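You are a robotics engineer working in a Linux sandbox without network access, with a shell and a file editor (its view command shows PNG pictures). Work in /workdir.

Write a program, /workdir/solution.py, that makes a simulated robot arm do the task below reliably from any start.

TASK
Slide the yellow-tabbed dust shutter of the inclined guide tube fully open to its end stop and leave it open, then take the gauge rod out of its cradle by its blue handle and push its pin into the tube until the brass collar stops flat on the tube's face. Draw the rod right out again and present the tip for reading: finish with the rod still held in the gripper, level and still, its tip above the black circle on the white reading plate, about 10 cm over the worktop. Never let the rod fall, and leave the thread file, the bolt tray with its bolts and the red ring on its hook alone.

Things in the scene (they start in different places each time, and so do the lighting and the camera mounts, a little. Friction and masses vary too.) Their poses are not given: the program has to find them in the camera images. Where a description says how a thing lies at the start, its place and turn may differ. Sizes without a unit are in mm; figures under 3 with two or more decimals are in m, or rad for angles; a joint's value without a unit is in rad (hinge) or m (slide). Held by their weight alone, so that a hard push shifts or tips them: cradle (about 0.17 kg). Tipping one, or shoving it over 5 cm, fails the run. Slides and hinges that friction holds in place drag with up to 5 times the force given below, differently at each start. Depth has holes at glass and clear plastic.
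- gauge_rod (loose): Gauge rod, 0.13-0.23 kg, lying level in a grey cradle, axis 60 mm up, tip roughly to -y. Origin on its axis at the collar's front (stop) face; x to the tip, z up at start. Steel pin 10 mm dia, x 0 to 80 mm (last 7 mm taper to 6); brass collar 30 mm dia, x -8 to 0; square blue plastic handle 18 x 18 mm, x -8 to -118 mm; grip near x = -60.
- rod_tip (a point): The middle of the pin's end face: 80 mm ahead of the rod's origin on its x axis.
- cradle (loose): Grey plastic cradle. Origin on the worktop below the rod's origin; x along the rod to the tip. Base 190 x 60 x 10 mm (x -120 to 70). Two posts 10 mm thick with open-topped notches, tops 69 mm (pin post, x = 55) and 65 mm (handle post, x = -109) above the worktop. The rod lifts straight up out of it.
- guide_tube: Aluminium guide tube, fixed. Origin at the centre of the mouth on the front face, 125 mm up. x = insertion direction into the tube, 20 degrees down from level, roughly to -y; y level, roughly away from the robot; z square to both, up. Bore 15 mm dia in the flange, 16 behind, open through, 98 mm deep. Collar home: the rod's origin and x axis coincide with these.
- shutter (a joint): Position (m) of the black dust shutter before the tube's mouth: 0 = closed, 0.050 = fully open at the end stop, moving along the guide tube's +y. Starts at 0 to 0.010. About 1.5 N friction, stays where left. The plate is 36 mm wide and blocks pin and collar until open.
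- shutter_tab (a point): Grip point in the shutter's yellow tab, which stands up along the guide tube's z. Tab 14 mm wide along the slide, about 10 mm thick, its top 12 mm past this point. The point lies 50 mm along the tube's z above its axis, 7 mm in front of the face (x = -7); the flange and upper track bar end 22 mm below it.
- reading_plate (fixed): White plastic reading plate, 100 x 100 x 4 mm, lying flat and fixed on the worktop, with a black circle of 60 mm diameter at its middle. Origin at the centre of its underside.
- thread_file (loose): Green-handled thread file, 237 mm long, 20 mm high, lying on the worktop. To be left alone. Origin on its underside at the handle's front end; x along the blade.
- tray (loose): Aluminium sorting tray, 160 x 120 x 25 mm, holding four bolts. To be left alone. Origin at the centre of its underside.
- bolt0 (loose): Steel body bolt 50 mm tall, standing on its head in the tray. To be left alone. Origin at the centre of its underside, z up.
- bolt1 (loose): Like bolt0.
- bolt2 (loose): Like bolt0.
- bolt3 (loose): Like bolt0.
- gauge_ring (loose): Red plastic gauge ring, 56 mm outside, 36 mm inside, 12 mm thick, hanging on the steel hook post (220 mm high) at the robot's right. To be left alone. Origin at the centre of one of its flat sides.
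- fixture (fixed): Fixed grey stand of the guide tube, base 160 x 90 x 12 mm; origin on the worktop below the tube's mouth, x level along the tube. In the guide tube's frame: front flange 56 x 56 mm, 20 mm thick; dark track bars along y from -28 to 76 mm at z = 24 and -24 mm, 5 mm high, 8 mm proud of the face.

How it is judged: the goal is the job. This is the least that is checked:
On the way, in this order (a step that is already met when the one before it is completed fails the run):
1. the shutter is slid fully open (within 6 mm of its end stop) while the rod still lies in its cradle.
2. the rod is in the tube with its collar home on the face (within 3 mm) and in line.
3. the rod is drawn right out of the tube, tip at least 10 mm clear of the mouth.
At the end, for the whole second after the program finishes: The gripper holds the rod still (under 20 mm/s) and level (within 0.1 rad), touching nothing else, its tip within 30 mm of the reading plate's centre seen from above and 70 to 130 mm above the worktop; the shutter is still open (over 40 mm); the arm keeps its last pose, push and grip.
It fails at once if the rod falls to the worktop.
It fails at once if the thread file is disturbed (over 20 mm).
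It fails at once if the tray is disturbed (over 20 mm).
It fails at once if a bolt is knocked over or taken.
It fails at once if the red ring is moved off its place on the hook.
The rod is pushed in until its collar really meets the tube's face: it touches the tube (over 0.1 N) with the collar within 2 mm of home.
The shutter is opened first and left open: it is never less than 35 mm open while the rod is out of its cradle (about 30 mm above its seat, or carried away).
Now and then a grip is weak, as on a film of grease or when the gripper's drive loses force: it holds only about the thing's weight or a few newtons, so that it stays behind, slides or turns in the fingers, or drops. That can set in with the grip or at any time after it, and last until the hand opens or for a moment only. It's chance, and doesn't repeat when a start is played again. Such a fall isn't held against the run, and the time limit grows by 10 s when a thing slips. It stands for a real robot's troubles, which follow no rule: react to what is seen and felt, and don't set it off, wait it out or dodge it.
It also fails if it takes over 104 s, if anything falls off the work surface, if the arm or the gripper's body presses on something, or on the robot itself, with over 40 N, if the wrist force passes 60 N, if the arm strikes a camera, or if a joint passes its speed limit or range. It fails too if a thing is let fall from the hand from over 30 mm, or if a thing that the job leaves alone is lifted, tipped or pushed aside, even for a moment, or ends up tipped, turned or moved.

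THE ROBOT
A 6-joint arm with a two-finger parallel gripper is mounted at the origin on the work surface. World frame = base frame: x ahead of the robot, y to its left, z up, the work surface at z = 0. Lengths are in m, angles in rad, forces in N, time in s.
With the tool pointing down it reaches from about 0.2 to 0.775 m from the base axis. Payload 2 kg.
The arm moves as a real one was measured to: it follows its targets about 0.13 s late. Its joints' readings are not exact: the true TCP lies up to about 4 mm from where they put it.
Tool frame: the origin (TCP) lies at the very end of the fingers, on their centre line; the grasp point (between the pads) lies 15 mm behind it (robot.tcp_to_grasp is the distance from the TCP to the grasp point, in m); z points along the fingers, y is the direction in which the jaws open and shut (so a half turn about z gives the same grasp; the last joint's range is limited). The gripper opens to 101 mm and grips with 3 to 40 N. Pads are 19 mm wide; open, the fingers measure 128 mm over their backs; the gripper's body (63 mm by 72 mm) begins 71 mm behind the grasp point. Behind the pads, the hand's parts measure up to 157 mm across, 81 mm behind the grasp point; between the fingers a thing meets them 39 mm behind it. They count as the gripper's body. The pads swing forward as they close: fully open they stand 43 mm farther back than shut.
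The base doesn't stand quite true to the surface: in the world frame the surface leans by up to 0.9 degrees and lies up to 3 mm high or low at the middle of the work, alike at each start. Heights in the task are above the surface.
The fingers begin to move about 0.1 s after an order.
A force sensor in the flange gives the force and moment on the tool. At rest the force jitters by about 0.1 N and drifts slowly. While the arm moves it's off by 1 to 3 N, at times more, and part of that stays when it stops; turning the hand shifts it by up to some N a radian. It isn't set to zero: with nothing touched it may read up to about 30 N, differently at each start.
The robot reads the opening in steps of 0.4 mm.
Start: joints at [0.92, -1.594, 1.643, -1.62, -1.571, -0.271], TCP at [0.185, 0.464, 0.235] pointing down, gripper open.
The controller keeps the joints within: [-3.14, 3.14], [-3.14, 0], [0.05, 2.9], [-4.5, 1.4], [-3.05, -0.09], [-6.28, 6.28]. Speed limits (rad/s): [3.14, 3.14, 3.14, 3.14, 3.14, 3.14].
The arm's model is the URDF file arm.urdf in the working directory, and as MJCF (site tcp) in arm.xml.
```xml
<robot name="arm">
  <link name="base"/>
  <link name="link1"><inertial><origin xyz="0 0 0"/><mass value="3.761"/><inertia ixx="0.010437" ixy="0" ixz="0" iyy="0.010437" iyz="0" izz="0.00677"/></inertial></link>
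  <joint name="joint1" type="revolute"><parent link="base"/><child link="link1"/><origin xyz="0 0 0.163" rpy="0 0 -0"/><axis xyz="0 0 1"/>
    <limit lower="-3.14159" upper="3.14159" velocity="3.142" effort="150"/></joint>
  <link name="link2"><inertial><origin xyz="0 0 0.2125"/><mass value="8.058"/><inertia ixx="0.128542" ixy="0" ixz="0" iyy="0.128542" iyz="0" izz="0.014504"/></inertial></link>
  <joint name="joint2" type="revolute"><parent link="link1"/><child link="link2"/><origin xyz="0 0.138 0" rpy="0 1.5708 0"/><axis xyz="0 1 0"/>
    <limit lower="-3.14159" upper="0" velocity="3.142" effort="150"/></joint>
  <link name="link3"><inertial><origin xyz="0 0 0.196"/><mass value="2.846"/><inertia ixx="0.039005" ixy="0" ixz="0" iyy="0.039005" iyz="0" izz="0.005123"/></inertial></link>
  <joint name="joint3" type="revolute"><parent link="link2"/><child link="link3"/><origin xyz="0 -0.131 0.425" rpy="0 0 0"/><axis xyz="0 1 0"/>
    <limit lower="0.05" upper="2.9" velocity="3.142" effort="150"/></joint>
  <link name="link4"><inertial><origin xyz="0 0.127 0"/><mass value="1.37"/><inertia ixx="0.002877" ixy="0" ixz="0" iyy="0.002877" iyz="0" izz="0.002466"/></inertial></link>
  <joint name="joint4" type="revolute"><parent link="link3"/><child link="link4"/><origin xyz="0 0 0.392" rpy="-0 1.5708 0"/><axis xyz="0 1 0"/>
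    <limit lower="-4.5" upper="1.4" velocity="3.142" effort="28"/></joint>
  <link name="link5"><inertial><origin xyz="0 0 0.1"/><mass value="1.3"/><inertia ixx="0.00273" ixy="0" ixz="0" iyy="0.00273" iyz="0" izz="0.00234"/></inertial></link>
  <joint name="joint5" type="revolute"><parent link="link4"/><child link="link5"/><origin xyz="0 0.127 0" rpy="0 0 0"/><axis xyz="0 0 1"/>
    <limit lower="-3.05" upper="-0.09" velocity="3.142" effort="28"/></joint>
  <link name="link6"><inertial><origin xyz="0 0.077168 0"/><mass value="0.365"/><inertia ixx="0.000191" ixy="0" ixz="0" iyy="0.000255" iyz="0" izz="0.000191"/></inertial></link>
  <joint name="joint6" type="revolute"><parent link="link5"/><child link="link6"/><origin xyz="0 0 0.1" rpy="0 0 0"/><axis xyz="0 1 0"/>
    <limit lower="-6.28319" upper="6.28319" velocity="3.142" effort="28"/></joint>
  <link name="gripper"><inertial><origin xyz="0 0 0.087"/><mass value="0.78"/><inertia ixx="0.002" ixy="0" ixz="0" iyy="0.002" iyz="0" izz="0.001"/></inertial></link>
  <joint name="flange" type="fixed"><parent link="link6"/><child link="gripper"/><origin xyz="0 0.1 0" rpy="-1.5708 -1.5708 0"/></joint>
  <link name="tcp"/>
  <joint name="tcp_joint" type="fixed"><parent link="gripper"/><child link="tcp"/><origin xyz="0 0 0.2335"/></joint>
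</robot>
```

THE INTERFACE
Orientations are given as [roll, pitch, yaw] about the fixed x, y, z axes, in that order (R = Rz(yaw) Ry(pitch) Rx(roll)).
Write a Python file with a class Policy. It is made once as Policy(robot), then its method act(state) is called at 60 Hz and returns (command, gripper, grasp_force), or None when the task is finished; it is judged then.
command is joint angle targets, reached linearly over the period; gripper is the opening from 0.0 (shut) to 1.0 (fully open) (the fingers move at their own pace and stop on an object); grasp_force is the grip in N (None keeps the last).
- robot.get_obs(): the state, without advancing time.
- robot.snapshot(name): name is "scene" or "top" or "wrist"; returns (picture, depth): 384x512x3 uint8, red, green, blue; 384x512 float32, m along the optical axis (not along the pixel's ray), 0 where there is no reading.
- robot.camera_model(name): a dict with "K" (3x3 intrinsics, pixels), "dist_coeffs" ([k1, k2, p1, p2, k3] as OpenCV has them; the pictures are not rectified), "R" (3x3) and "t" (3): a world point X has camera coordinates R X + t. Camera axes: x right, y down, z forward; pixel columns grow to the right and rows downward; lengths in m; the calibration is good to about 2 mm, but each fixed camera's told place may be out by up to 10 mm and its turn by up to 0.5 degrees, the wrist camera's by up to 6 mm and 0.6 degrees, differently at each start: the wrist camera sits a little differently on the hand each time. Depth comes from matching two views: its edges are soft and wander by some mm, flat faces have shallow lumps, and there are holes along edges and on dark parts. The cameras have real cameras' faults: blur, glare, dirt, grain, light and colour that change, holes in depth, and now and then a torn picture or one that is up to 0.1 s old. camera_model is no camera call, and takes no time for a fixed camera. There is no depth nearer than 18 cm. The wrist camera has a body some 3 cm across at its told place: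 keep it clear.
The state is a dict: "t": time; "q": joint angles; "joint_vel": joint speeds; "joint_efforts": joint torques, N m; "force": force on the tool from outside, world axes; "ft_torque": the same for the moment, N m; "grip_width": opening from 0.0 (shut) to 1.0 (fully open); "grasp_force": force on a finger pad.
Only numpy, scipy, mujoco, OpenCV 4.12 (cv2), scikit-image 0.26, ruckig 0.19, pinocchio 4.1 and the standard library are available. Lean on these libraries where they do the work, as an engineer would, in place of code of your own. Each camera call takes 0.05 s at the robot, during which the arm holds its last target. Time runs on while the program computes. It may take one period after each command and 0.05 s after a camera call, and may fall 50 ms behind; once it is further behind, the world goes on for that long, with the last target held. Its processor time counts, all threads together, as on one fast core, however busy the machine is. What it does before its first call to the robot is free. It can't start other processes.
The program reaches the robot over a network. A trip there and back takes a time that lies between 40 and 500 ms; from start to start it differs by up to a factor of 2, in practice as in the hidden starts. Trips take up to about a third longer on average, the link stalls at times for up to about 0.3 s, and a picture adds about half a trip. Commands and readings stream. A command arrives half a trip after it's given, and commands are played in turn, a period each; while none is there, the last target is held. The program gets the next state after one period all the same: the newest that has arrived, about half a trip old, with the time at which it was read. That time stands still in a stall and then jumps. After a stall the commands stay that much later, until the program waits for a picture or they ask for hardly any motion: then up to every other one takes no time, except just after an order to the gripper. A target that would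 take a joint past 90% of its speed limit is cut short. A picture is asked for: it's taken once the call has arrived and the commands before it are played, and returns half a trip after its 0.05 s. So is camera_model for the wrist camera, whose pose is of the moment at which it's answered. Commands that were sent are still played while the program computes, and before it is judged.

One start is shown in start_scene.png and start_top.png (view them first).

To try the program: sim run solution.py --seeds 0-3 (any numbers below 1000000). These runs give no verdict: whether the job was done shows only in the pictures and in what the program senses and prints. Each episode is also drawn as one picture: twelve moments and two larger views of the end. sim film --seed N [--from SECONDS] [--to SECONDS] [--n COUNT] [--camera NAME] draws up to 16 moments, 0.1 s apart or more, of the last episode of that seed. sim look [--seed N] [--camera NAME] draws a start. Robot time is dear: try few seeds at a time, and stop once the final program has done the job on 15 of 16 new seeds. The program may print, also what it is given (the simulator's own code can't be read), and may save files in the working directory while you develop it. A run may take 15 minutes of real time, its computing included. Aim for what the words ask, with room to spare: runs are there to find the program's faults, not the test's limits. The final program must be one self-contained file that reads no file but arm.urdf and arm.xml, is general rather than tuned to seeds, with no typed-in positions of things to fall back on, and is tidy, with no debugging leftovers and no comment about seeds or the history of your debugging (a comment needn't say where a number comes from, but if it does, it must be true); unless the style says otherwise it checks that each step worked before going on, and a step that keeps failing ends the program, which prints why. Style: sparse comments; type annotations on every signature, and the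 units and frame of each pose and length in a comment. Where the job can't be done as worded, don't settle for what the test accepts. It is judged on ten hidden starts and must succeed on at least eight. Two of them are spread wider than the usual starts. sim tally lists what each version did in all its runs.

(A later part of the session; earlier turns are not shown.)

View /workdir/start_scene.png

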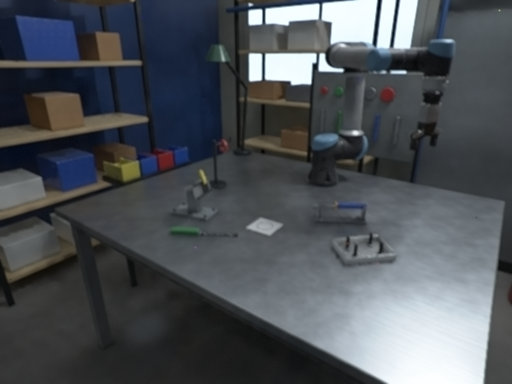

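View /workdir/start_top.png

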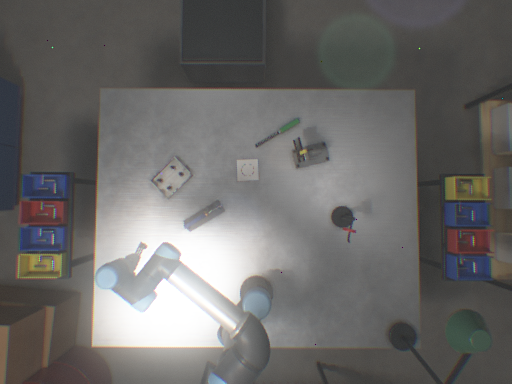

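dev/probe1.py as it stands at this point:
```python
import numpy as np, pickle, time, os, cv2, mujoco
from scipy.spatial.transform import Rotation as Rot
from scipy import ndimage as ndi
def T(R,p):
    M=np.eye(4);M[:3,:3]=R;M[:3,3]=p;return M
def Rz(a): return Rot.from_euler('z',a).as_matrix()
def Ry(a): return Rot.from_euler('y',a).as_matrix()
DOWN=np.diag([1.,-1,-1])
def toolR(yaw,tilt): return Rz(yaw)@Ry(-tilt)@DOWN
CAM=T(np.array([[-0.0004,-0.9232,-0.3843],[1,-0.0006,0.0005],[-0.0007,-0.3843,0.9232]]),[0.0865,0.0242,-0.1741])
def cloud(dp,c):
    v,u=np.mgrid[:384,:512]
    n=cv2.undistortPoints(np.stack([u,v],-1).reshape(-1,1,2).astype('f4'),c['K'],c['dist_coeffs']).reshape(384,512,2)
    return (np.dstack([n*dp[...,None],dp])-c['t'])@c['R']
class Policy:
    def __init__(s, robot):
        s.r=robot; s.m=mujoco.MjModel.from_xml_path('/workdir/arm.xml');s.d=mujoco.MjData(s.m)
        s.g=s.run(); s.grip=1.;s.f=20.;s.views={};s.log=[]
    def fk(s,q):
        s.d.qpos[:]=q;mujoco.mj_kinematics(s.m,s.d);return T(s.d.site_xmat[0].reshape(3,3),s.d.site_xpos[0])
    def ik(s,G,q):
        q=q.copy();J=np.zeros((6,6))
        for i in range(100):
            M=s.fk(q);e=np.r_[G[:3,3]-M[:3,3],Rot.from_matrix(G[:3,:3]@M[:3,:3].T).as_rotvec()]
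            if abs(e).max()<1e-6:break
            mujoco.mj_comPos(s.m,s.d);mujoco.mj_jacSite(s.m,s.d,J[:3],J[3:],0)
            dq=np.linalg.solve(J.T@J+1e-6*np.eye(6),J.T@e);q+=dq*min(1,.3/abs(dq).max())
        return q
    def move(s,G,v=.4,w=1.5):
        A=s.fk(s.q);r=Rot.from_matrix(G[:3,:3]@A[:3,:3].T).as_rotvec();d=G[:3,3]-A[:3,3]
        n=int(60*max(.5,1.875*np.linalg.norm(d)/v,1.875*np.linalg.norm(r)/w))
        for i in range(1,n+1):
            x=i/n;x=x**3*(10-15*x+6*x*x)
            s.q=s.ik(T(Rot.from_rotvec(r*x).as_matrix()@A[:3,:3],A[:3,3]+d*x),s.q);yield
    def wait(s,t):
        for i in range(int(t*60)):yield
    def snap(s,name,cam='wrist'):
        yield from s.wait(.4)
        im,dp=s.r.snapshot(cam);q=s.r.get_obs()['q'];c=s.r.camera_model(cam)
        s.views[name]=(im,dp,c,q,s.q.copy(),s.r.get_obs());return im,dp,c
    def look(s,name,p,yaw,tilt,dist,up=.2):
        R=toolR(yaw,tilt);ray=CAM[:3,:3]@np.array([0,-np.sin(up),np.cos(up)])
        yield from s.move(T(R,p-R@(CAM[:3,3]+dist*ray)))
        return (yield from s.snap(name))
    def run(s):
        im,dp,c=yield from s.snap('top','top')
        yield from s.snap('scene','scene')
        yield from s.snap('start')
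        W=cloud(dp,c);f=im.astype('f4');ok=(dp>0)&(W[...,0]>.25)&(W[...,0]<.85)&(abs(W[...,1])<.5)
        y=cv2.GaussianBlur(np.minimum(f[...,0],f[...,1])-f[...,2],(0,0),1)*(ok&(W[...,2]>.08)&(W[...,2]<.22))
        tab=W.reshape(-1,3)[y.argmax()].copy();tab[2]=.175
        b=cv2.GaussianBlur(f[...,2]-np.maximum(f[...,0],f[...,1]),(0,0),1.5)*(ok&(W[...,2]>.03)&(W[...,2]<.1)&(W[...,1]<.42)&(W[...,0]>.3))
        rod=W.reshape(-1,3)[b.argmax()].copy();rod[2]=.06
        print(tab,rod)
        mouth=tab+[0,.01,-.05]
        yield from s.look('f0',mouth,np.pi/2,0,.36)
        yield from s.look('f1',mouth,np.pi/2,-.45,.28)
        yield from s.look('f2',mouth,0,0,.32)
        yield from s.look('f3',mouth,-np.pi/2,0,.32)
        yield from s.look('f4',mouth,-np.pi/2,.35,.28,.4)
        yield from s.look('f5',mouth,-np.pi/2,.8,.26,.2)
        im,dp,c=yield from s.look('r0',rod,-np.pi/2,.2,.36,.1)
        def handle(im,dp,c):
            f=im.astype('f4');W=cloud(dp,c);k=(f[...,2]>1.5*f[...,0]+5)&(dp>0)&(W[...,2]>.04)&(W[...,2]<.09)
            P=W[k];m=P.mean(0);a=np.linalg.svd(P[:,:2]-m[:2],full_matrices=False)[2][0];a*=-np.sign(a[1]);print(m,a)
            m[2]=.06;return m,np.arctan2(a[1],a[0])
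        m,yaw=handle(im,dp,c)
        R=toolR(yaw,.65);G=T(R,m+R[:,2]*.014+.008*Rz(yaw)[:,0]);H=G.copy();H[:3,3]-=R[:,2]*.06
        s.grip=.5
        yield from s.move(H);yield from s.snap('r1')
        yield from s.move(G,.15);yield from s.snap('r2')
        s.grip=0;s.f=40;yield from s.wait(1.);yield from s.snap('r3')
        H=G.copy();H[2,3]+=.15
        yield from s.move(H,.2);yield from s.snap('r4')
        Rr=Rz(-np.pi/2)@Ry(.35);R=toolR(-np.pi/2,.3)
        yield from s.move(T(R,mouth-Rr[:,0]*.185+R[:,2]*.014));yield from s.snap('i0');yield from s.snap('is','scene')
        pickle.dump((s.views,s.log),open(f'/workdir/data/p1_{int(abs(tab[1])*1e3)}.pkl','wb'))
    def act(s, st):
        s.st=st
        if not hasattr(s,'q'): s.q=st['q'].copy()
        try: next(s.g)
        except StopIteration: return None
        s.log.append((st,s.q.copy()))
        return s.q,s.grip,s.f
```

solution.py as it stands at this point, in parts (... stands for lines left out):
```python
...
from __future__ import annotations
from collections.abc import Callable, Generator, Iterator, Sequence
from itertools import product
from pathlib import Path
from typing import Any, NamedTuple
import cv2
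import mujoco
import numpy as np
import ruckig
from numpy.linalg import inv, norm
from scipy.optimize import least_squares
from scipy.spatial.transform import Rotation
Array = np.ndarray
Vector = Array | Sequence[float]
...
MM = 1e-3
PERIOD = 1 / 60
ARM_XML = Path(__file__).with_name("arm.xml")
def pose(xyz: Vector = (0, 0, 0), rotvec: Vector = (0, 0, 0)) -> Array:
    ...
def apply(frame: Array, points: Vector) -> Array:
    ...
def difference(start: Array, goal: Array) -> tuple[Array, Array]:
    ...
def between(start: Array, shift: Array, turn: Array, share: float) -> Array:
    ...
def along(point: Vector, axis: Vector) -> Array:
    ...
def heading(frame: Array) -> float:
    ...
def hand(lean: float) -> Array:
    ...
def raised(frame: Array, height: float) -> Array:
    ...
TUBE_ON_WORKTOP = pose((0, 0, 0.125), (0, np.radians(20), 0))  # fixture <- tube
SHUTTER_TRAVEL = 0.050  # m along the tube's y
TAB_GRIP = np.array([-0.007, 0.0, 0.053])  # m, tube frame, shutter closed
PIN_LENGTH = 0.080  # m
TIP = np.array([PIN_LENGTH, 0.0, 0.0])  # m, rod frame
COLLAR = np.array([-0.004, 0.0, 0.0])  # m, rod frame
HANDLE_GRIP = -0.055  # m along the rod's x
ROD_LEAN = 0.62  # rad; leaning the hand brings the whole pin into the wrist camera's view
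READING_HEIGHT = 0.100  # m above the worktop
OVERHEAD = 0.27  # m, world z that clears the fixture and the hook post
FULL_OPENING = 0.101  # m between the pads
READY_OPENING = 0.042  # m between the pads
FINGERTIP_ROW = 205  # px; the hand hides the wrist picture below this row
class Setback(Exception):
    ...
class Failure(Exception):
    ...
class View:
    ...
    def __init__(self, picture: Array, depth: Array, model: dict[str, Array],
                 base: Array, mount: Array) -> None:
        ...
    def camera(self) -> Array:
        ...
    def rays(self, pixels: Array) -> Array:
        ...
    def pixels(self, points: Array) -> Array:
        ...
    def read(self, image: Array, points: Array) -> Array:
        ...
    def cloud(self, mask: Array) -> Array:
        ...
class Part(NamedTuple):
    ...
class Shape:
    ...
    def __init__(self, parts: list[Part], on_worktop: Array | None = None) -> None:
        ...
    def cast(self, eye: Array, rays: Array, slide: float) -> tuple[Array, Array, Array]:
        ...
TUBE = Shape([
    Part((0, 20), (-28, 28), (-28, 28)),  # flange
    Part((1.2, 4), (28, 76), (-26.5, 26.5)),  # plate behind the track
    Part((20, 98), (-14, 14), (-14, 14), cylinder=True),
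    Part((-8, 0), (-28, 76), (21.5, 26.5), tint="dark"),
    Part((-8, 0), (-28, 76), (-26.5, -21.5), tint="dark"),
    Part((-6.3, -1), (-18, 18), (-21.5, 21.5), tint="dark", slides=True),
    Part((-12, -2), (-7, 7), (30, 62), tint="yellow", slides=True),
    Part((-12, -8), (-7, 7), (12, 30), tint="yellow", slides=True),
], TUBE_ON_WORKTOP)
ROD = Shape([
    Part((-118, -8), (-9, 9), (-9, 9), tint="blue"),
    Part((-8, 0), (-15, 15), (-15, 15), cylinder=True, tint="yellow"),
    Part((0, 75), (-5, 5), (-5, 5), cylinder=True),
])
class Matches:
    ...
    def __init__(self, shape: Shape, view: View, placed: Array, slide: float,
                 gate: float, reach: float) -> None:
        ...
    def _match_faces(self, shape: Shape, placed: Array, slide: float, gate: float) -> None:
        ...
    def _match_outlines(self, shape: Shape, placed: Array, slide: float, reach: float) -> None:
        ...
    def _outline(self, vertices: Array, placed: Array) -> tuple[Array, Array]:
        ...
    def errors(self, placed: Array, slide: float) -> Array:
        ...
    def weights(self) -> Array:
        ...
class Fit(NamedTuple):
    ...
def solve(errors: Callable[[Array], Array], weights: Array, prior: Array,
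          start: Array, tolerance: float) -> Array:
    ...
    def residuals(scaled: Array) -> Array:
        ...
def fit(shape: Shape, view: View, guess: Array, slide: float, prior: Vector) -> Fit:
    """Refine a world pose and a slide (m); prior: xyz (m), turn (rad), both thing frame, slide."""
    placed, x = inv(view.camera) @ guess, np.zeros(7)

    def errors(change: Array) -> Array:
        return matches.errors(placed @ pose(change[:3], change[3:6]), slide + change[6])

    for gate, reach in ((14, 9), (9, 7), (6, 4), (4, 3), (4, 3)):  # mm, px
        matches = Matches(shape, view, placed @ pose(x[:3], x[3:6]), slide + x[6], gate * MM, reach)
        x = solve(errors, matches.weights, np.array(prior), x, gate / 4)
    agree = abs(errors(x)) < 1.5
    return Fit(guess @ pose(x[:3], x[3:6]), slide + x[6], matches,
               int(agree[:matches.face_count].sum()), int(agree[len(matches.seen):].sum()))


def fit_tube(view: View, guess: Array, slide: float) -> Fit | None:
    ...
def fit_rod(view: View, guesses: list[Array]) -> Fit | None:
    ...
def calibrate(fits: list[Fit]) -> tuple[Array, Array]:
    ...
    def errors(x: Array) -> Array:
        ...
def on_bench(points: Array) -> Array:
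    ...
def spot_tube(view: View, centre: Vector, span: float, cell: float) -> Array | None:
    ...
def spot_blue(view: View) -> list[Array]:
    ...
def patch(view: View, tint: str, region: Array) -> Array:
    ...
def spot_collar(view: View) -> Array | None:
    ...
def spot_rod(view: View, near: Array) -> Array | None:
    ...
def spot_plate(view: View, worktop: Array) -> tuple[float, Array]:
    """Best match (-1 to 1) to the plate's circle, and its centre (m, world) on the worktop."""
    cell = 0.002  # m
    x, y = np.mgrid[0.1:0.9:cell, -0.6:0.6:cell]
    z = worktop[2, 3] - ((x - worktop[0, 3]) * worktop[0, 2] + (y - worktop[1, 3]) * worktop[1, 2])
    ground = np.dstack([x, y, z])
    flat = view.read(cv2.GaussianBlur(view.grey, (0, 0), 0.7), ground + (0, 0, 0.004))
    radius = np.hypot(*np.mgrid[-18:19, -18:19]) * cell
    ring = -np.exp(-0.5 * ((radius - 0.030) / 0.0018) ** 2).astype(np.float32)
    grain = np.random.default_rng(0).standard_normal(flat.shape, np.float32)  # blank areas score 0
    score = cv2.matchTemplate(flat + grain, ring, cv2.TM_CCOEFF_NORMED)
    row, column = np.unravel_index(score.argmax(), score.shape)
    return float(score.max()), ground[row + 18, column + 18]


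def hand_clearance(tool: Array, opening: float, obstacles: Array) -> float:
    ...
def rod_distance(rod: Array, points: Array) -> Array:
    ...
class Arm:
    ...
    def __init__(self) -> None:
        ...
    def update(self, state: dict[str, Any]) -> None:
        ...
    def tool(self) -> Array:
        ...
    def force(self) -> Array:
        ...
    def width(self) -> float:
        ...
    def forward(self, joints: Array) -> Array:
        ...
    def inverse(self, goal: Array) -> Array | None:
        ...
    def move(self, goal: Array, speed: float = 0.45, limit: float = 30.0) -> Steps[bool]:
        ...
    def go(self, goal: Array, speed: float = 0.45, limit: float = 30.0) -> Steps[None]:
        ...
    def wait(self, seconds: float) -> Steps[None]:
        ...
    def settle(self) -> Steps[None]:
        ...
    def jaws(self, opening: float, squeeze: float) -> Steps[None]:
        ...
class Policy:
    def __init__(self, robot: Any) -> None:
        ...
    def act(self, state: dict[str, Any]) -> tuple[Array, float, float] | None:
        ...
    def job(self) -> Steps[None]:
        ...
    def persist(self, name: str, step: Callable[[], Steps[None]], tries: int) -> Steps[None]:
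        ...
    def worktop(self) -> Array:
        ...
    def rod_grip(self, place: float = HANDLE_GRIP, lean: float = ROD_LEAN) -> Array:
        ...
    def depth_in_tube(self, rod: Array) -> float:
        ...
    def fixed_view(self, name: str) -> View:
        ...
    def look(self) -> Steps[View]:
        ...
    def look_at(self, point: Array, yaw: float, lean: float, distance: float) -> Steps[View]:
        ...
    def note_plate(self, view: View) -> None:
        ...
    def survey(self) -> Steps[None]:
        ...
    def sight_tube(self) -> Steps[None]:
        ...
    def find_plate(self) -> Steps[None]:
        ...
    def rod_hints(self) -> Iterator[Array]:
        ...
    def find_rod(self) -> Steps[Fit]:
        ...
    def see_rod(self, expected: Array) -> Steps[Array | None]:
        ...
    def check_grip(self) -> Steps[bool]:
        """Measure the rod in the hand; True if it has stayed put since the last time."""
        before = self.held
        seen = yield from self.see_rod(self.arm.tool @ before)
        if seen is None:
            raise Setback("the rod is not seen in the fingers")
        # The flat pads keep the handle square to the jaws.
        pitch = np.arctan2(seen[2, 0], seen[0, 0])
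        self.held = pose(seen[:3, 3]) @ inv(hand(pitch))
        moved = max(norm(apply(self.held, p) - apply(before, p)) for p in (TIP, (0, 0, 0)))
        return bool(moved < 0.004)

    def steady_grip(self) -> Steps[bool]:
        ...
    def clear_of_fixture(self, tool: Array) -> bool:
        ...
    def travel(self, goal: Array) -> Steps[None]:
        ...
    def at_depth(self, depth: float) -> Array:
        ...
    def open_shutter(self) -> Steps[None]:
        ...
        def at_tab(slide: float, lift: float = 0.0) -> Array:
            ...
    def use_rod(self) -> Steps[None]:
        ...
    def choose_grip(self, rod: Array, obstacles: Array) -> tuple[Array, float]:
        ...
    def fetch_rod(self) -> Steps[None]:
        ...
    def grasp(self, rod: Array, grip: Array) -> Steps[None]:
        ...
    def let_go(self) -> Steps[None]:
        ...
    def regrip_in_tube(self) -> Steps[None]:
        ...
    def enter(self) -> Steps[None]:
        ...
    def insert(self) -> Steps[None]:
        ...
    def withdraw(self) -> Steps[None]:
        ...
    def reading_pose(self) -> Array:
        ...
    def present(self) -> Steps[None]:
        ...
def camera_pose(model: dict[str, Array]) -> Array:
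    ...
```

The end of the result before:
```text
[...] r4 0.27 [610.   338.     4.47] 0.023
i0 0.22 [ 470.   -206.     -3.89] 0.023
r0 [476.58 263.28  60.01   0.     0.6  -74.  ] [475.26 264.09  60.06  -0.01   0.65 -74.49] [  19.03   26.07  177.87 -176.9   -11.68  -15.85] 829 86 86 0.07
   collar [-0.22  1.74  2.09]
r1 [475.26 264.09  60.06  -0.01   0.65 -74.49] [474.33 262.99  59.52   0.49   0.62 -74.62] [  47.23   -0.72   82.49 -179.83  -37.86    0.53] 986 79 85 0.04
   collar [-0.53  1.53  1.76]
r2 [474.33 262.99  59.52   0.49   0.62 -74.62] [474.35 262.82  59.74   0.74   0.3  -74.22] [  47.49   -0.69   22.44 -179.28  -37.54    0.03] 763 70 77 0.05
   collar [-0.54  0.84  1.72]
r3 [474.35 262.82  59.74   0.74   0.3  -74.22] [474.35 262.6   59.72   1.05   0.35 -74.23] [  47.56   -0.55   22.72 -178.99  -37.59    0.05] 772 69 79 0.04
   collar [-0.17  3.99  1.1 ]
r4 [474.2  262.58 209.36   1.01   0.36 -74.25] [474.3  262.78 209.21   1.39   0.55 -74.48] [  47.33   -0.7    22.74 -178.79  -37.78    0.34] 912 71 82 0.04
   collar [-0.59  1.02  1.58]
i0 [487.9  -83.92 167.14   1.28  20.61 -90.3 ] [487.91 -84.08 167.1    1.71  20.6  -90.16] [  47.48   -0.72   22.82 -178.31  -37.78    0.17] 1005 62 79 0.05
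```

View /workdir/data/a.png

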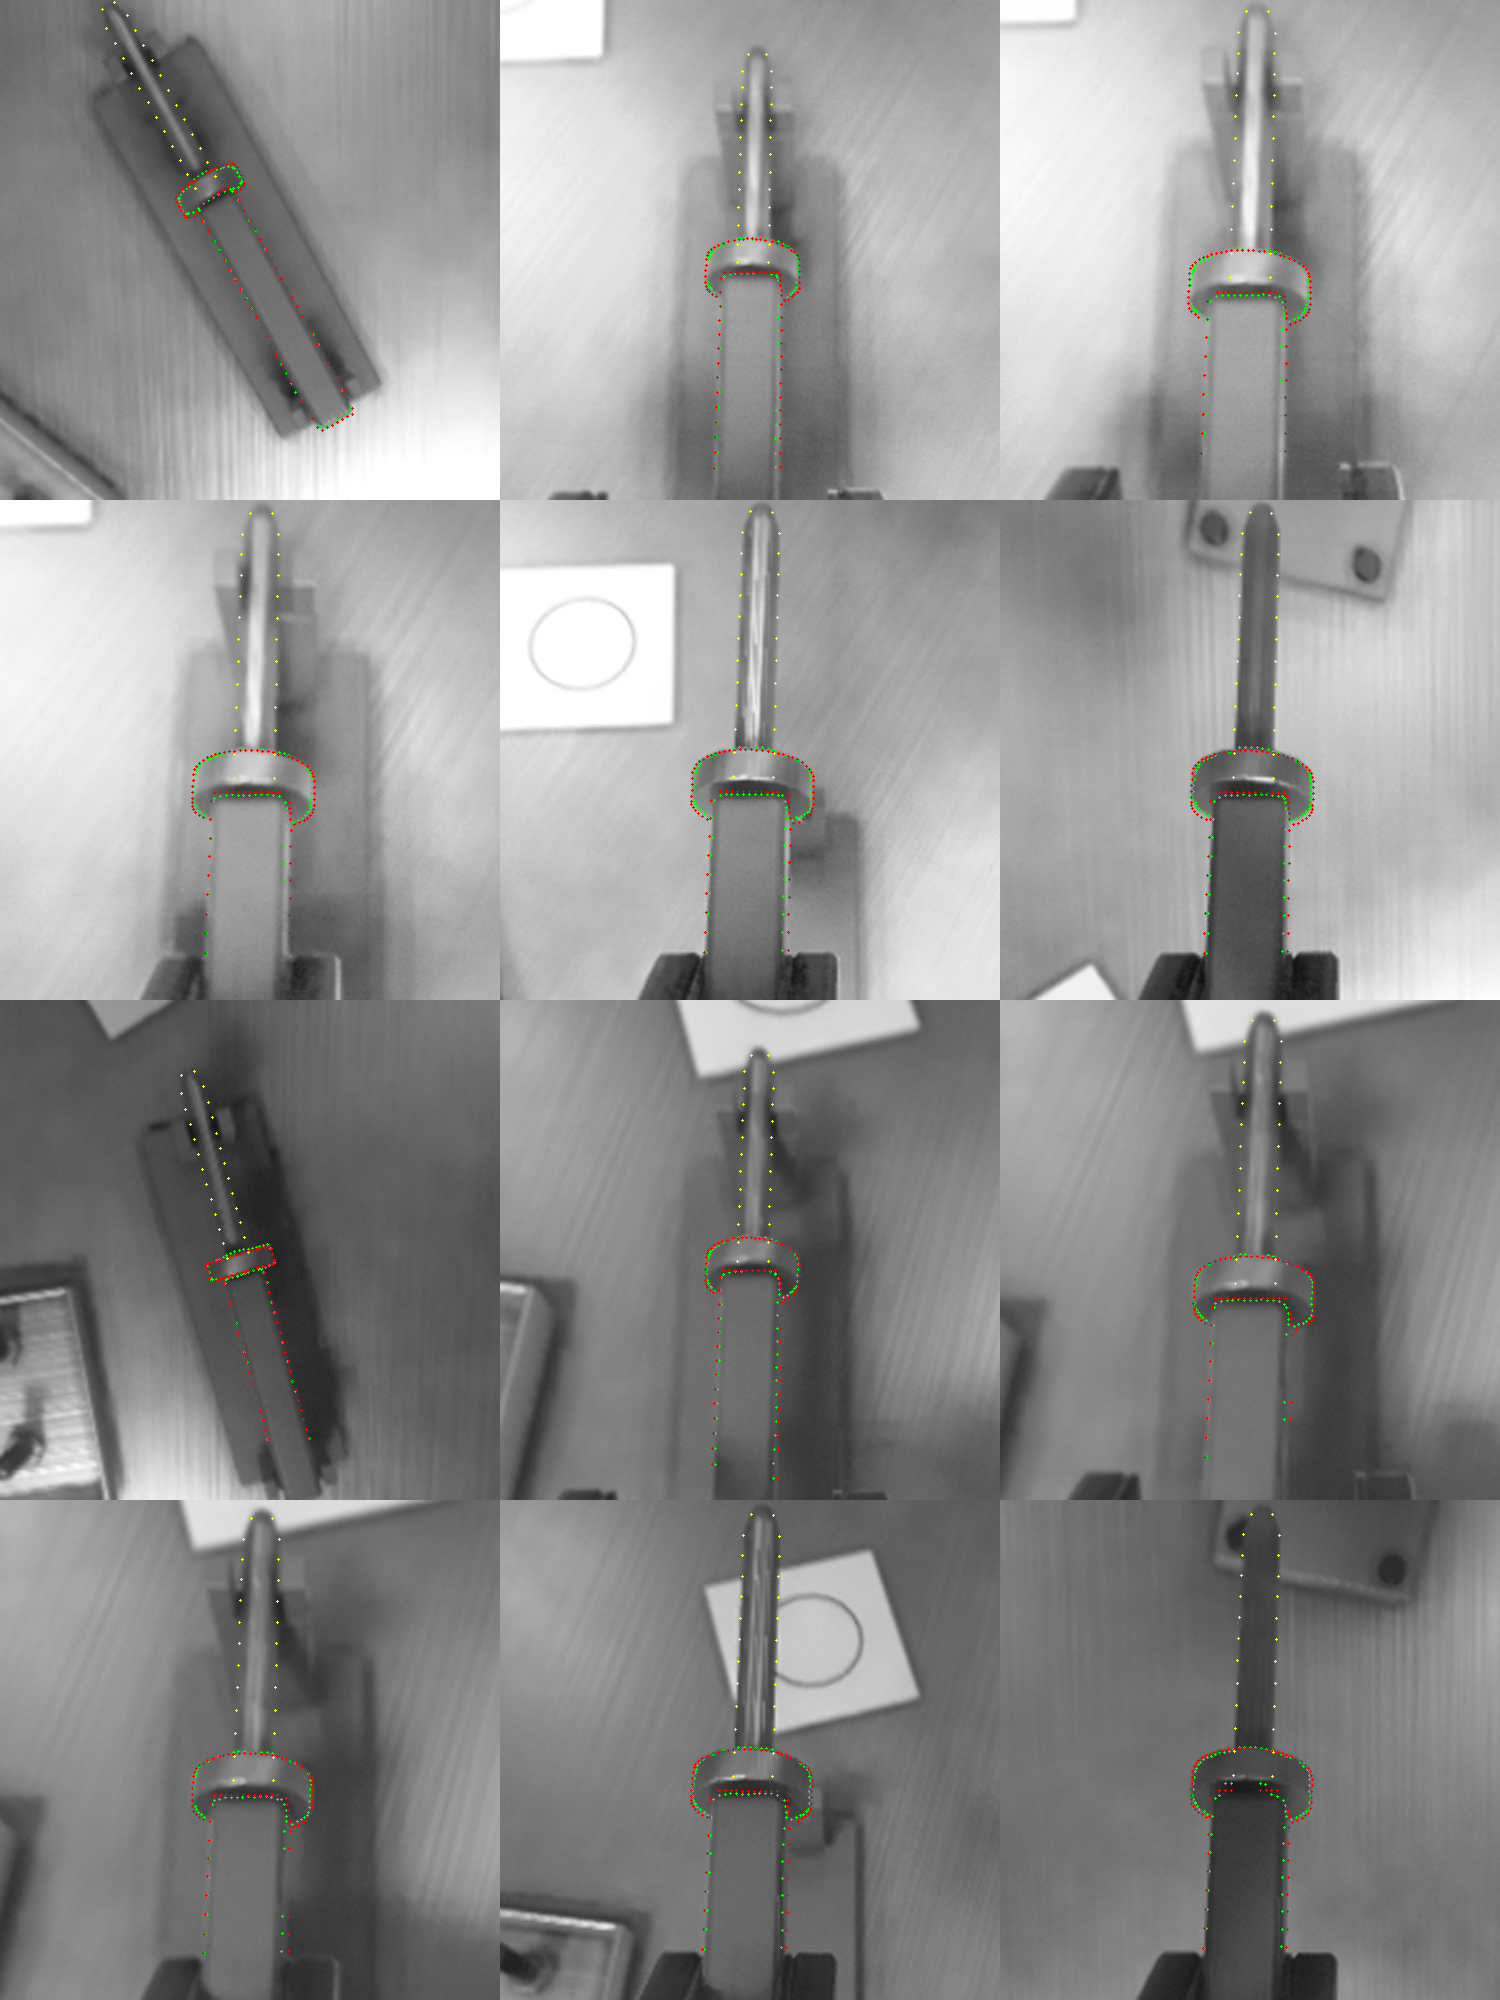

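```bash
cd /workdir; cat > dev/ed.py <<'E'
class Ed:
    def __init__(s,p='/workdir/solution.py'): s.p=p;s.s=open(p).read()
    def __call__(s,a,b):
        assert s.s.count(a)==1,(s.s.count(a),a)
        s.s=s.s.replace(a,b);open(s.p,'w').write(s.s)
    def span(s,a,b,new):
        i=s.s.index(a);j=s.s.index(b,i);s.s=s.s[:i]+new+s.s[j:];open(s.p,'w').write(s.s)
E
cd dev; python - <<'E'
from ed import Ed
rep=Ed()
rep('''        # The flat pads keep the handle square to the jaws.
        pitch = np.arctan2(seen[2, 0], seen[0, 0])
        self.held = pose(seen[:3, 3]) @ inv(hand(pitch))
''','''        # The flat pads fix the handle's roll.
        self.held = seen @ pose(rotvec=(np.arctan2(-seen[1, 2], -seen[1, 1]), 0, 0))
''')
rep("agree = abs(errors(x)) < 1.5","agree = abs(errors(x)) < 2.0")
rep('''    flat = view.read(cv2.GaussianBlur(view.grey, (0, 0), 0.7), ground + (0, 0, 0.004))
''','''    flat = view.read(cv2.GaussianBlur(view.grey, (0, 0), 0.7), ground + (0, 0, 0.004))
    flat = -cv2.morphologyEx(flat, cv2.MORPH_BLACKHAT, np.ones((5, 5), np.uint8))
''')
rep("grain = np.random.default_rng(0).standard_normal(flat.shape, np.float32)  # blank areas score 0","grain = np.indices(flat.shape).sum(0, dtype=np.float32) % 2  # keeps blank areas at score 0")
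E
cd ..; OMP_NUM_THREADS=1 python dev/t2.py | grep -E "^[a-z0-9]+ 0\.[0-9]+ "
cat > dev/tail.py <<'E'


import pickle as _pk, os as _os
ARM_XML=Path('/workdir/arm.xml')
np.set_printoptions(precision=2,suppress=True,linewidth=170)
def _show(W): return np.r_[W[:3,3]*1e3,Rotation.from_matrix(W[:3,:3]).as_euler('xyz',True)]
_Base=Policy
class _Rob:
    def __init__(s,r,p): s.r=r;s.p=p;s.tcp_to_grasp=r.tcp_to_grasp;s.get_obs=r.get_obs;s.camera_model=r.camera_model
    def snapshot(s,n):
        o=s.r.snapshot(n);st=s.r.get_obs();s.p.shots.append(dict(n=n,t=st['t'],im=o[0],dp=o[1],q=st['q'],model=s.p.wrist if n=='wrist' else s.r.camera_model(n),mount=s.p.mount,tube=s.p.tube,held=s.p.held,slide=s.p.slide));return o
class Policy(_Base):
    def __init__(s,r):
        s.shots=[];s.log=[];s.saved=0;super().__init__(_Rob(r,s))
    def P(s,*a): print('%.1f'%s.arm.state['t'],*a)
    def save(s):
        _pk.dump((s.shots,s.log),open('/workdir/data/run_%s.pkl'%s.tag,'wb'))
    def act(s,st):
        if not s.log:
            s.tag='%d'%(abs(st['force'][0])*1e4);print('tag',s.tag)
        o=super().act(st);s.log.append((st,s.arm.target.copy(),s.arm.opening))
        if o is None:
            s.save()
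            if s.held is not None:
                r=s.arm.tool@s.held;s.P('end tip-plate',(apply(r,TIP)-s.plate)*1e3,'pitch',r[2,0].round(3),'plate',s.plate,round(s.plate_score,2))
        return o
    def survey(s):
        yield from super().survey();s.P('tube',_show(s.tube),round(s.slide*1e3,1),'mount',s.mount[:3,3]*1e3,'plate',round(s.plate_score,2))
    def sight_tube(s):
        b=s.tube;yield from super().sight_tube();s.P('sight',_show(inv(b)@s.tube),'slide',round(s.slide*1e3,1))
    def check_grip(s):
        o=yield from super().check_grip()
        s.P('grip',o,_show(s.held),'w %.1f N %.0f'%(s.arm.width*1e3,s.arm.state['grasp_force']),'F',s.arm.force@s.tube[:3,:3],'depth %.1f'%(1e3*s.depth_in_tube(s.arm.forward(s.arm.state['q'])@s.held)));return o
E
cat > dev/run.sh <<'E'
cd /workdir; cat solution.py dev/tail.py $2 > dev/logged.py; sim run dev/logged.py --seeds $1
E
bash dev/run.sh 0-2
```

```text
start 0.32 [512.  448.    5.2] 0.057
f0 0.4 [ 432.   -378.     -6.05] 0.031
f1 0.42 [ 428.   -376.     -6.08] 0.023
f2 0.68 [582.   180.     2.84] 0.029
f3 0.82 [580.   178.     2.79] 0.024
f4 0.55 [580.   180.     2.81] 0.028
f5 0.4 [ 428.   -380.     -6.13] 0.024
r0 0.59 [578.   178.     2.76] 0.028
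r1 0.56 [576.   178.     2.74] 0.029
r2 0.4 [576.   178.     2.74] 0.026
r3 0.44 [576.   178.     2.74] 0.029
r4 0.77 [576.   180.     2.76] 0.025
i0 0.34 [448.   -88.    -2.26] 0.026
start 0.37 [516.    94.     0.24] 0.035
f0 0.37 [ 346.   -422.     -8.27] 0.03
f1 0.42 [ 344.   -420.     -8.28] 0.023
f2 0.82 [524.    92.     0.34] 0.023
f3 0.83 [524.    90.     0.31] 0.025
f4 0.35 [514.   58.   -0.2] 0.023
f5 0.4 [ 346.   -422.     -8.27] 0.024
r0 0.43 [520.    90.     0.25] 0.023
r1 0.56 [520.    90.     0.25] 0.024
r2 0.46 [520.    90.     0.25] 0.024
r3 0.46 [520.    90.     0.25] 0.025
r4 0.51 [520.    90.     0.25] 0.025
i0 0.43 [520.    90.     0.25] 0.024
seed 0: ran (63.69 s, 1.93 s of it while the program computed)
  peaks (forces smoothed over 0.04 s; joint_speed as a share of its limit): {'wrist_N': 58.13, 'joint_speed': 0.73}
  printed:
    tag 30049
    8.0 tube [ 462.74  -82.83  122.46    0.54   20.99 -103.36] 8.2 mount [  89.61   21.66 -172.1 ] plate 0.81
    18.1 sight [ 0.81  0.64  0.06  0.05 -0.18  0.32] slide 50.0
    25.6 grip True [  45.26    0.37   17.88 -179.96  -34.78   -0.06] w 16.9 N 35 F [ 5.1   6.59 -0.04] depth -1000.0
    26.9 grip False [  40.93    0.16   22.07 -179.47  -40.21   -0.83] w 16.9 N 35 F [ 7.43  7.16 -4.22] depth -1000.0
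    28.9 s, gauging and presenting: the rod did not come up with the hand
    36.2 grip True [  45.27    0.4    17.75 -179.92  -34.91   -0.14] w 16.9 N 35 F [5.5  6.58 0.71] depth -1000.0
    37.6 grip True [  45.16    0.42   17.76 -179.89  -34.98   -0.19] w 16.9 N 35 F [ 7.35  7.57 -4.19] depth -1000.0
    40.8 grip True [ 44.8    0.17  17.53 179.79 -34.84   0.36] w 16.9 N 35 F [11.05  2.61 -5.13] depth -35.4
    48.7 grip False [ 44.95   0.63  13.04 179.15 -28.87   1.76] w 16.9 N 36 F [ 5.13  2.88 -1.75] depth -1000.0
    51.2 grip False [ 45.14   0.19  14.49 178.77 -19.39   3.69] w 16.9 N 35 F [ 5.64  2.97 -1.83] depth -1000.0
    54.5 s, gauging and presenting: the pin binds in the bore
    57.6 s, gauging and presenting: the rod is not seen in the fingers
    58.7 s, gauging and presenting: the rod is not seen in the fingers
    59.7 s, gauging and presenting: the rod is not seen in the fingers
    60.8 s, gauging and presenting: the rod is not seen in the fingers
    61.8 s, gauging and presenting: the rod is not seen in the fingers
    Stopped: gauging and presenting failed 7 times
    61.8 end tip-plate [-109.44 -233.86  131.86] pitch -0.355 plate [0.58 0.18 0.  ] 0.81
seed 1: ran (104.59 s, 5.17 s of it while the program computed)
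  peaks (forces smoothed over 0.04 s; joint_speed as a share of its limit): {'wrist_N': 49.83, 'joint_speed': 0.73}
  printed:
    tag 6572
    8.4 tube [455.24 -47.91 121.64   0.77  20.54 -76.31] 3.1 mount [  88.21   28.16 -169.92] plate 0.78
    18.6 sight [ 0.53  0.41 -0.42 -0.06 -0.23  0.38] slide 49.6
    26.1 grip True [  45.08    0.22   18.37 -179.79  -34.75   -0.37] w 16.9 N 35 F [-3.05 -7.92 -2.77] depth -1000.0
    27.7 grip True [  45.02    0.47   18.39 -179.78  -34.99   -0.39] w 16.9 N 35 F [-0.6  -7.45 -6.83] depth -1000.0
    30.9 grip True [  44.54    0.6    17.95 -179.73  -35.     -0.48] w 16.9 N 35 F [-1.62 -6.52 -5.41] depth -35.7
    38.7 grip False [ 47.14   0.38   9.89 178.78 -33.59   2.21] w 16.9 N 36 F [-7.66 -7.38 -2.85] depth 77.3
    40.2 s, gauging and presenting: the hand met something
    47.1 grip False [  47.05    2.29    8.07 -179.94  -36.02   -0.1 ] w 17.2 N 35 F [-5.62 -7.36 -1.79] depth 74.4
    49.2 grip False [ 48.77   4.02   3.93 179.26 -32.71   1.37] w 17.2 N 42 F [-29.14 -21.86  17.75] depth 74.4
    50.5 s, gauging and presenting: the hand met something
    57.4 grip False [ 46.96   1.21   9.24 179.04 -35.24   1.66] w 18.0 N 35 F [-6.02 -6.92 -2.18] depth 75.1
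    59.5 grip False [ 48.61   2.48   5.07 178.2  -31.36   3.45] w 17.6 N 34 F [-15.41 -12.77   6.39] depth 75.0
    60.9 s, gauging and presenting: the hand met something
    67.9 grip False [ 47.03   1.52   8.02 178.91 -36.1    1.86] w 17.6 N 36 F [-6.07 -7.95 -1.49] depth 74.3
    70.0 grip False [ 48.74   3.1    3.7  178.04 -32.87   3.61] w 17.6 N 35 F [-26.71 -18.48  16.67] depth 74.4
    71.4 s, gauging and presenting: the hand met something
    78.4 grip False [ 47.01   1.31   9.22 178.72 -35.1    2.22] w 17.2 N 36 F [-5.67 -7.3  -1.67] depth 75.1
    80.6 grip False [ 48.57   2.92   4.74 178.23 -31.38   3.4 ] w 17.2 N 34 F [-16.52 -14.22   7.27] depth 74.8
    82.1 s, gauging and presenting: the hand met something
    88.9 grip False [ 47.09   1.35   8.32 178.97 -35.89   1.75] w 17.2 N 35 F [-6.44 -7.94 -1.33] depth 74.6
    91.1 grip False [ 48.71   3.65   3.94 178.5  -32.58   2.78] w 17.2 N 37 F [-24.18 -17.32  13.27] depth 74.4
    92.6 s, gauging and presenting: the hand met something
    99.4 grip False [ 46.88   1.58   9.31 179.33 -35.35   1.15] w 17.2 N 35 F [-5.74 -7.73 -1.69] depth 75.0
    101.7 grip False [ 48.57   3.36   4.61 178.83 -31.82   2.22] w 17.2 N 36 F [-18.2  -14.93   8.27] depth 74.7
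    103.0 s, gauging and presenting: the hand met something
    Stopped: gauging and presenting failed 7 times
seed 2: stopped at 49.13 s: the force at the wrist passed 60 N (49.13 s, 1.71 s of it while the program computed)
  peaks (forces smoothed over 0.04 s; joint_speed as a share of its limit): {'wrist_N': 62.14, 'joint_speed': 0.73}
  printed:
    tag 2289
    8.1 tube [ 473.07 -203.84  120.13    0.75   20.88 -101.37] 5.9 mount [  91.05   23.76 -173.7 ] plate 0.82
    18.2 sight [ 0.37  0.62  0.13 -0.04 -0.19  0.21] slide 50.1
    25.9 grip True [  45.23    0.03   17.42 -179.84  -35.11   -0.27] w 16.9 N 35 F [ 3.45 -4.11 -4.95] depth -1000.0
    27.1 grip True [ 45.08  -0.02  17.52 179.97 -35.14   0.04] w 16.9 N 35 F [ 5.68 -3.72 -8.97] depth -1000.0
    30.4 grip True [ 45.17  -0.24  17.47 179.95 -35.23   0.08] w 16.9 N 35 F [ 4.16 -3.79 -8.31] depth -35.0
    38.2 grip False [ 45.52   0.03  14.56 179.19 -28.04   1.71] w 16.9 N 36 F [-3.86 -4.26 -4.86] depth -1000.0
    41.1 grip False [ 46.52   0.59   4.08 178.55 -27.77   3.12] w 16.9 N 35 F [-3.35 -5.1  -5.98] depth 73.5
    44.7 grip True [  45.8    -0.11   19.69 -179.8   -33.82   -0.35] w 16.9 N 35 F [ 1.82 -4.03 -5.93] depth 78.2
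    48.1 grip False [ 47.14   0.06  15.5  178.86 -28.43   2.39] w 16.9 N 35 F [-2.5  -3.73 -4.07] depth -1000.0
    48.1 s, gauging and presenting: the collar does not meet the face
seed 0 drawn, picture: /workdir/pics/film_10_0.png
seed 1 drawn, picture: /workdir/pics/film_10_1.png
seed 2 drawn, picture: /workdir/pics/film_10_2.png
3 run
```

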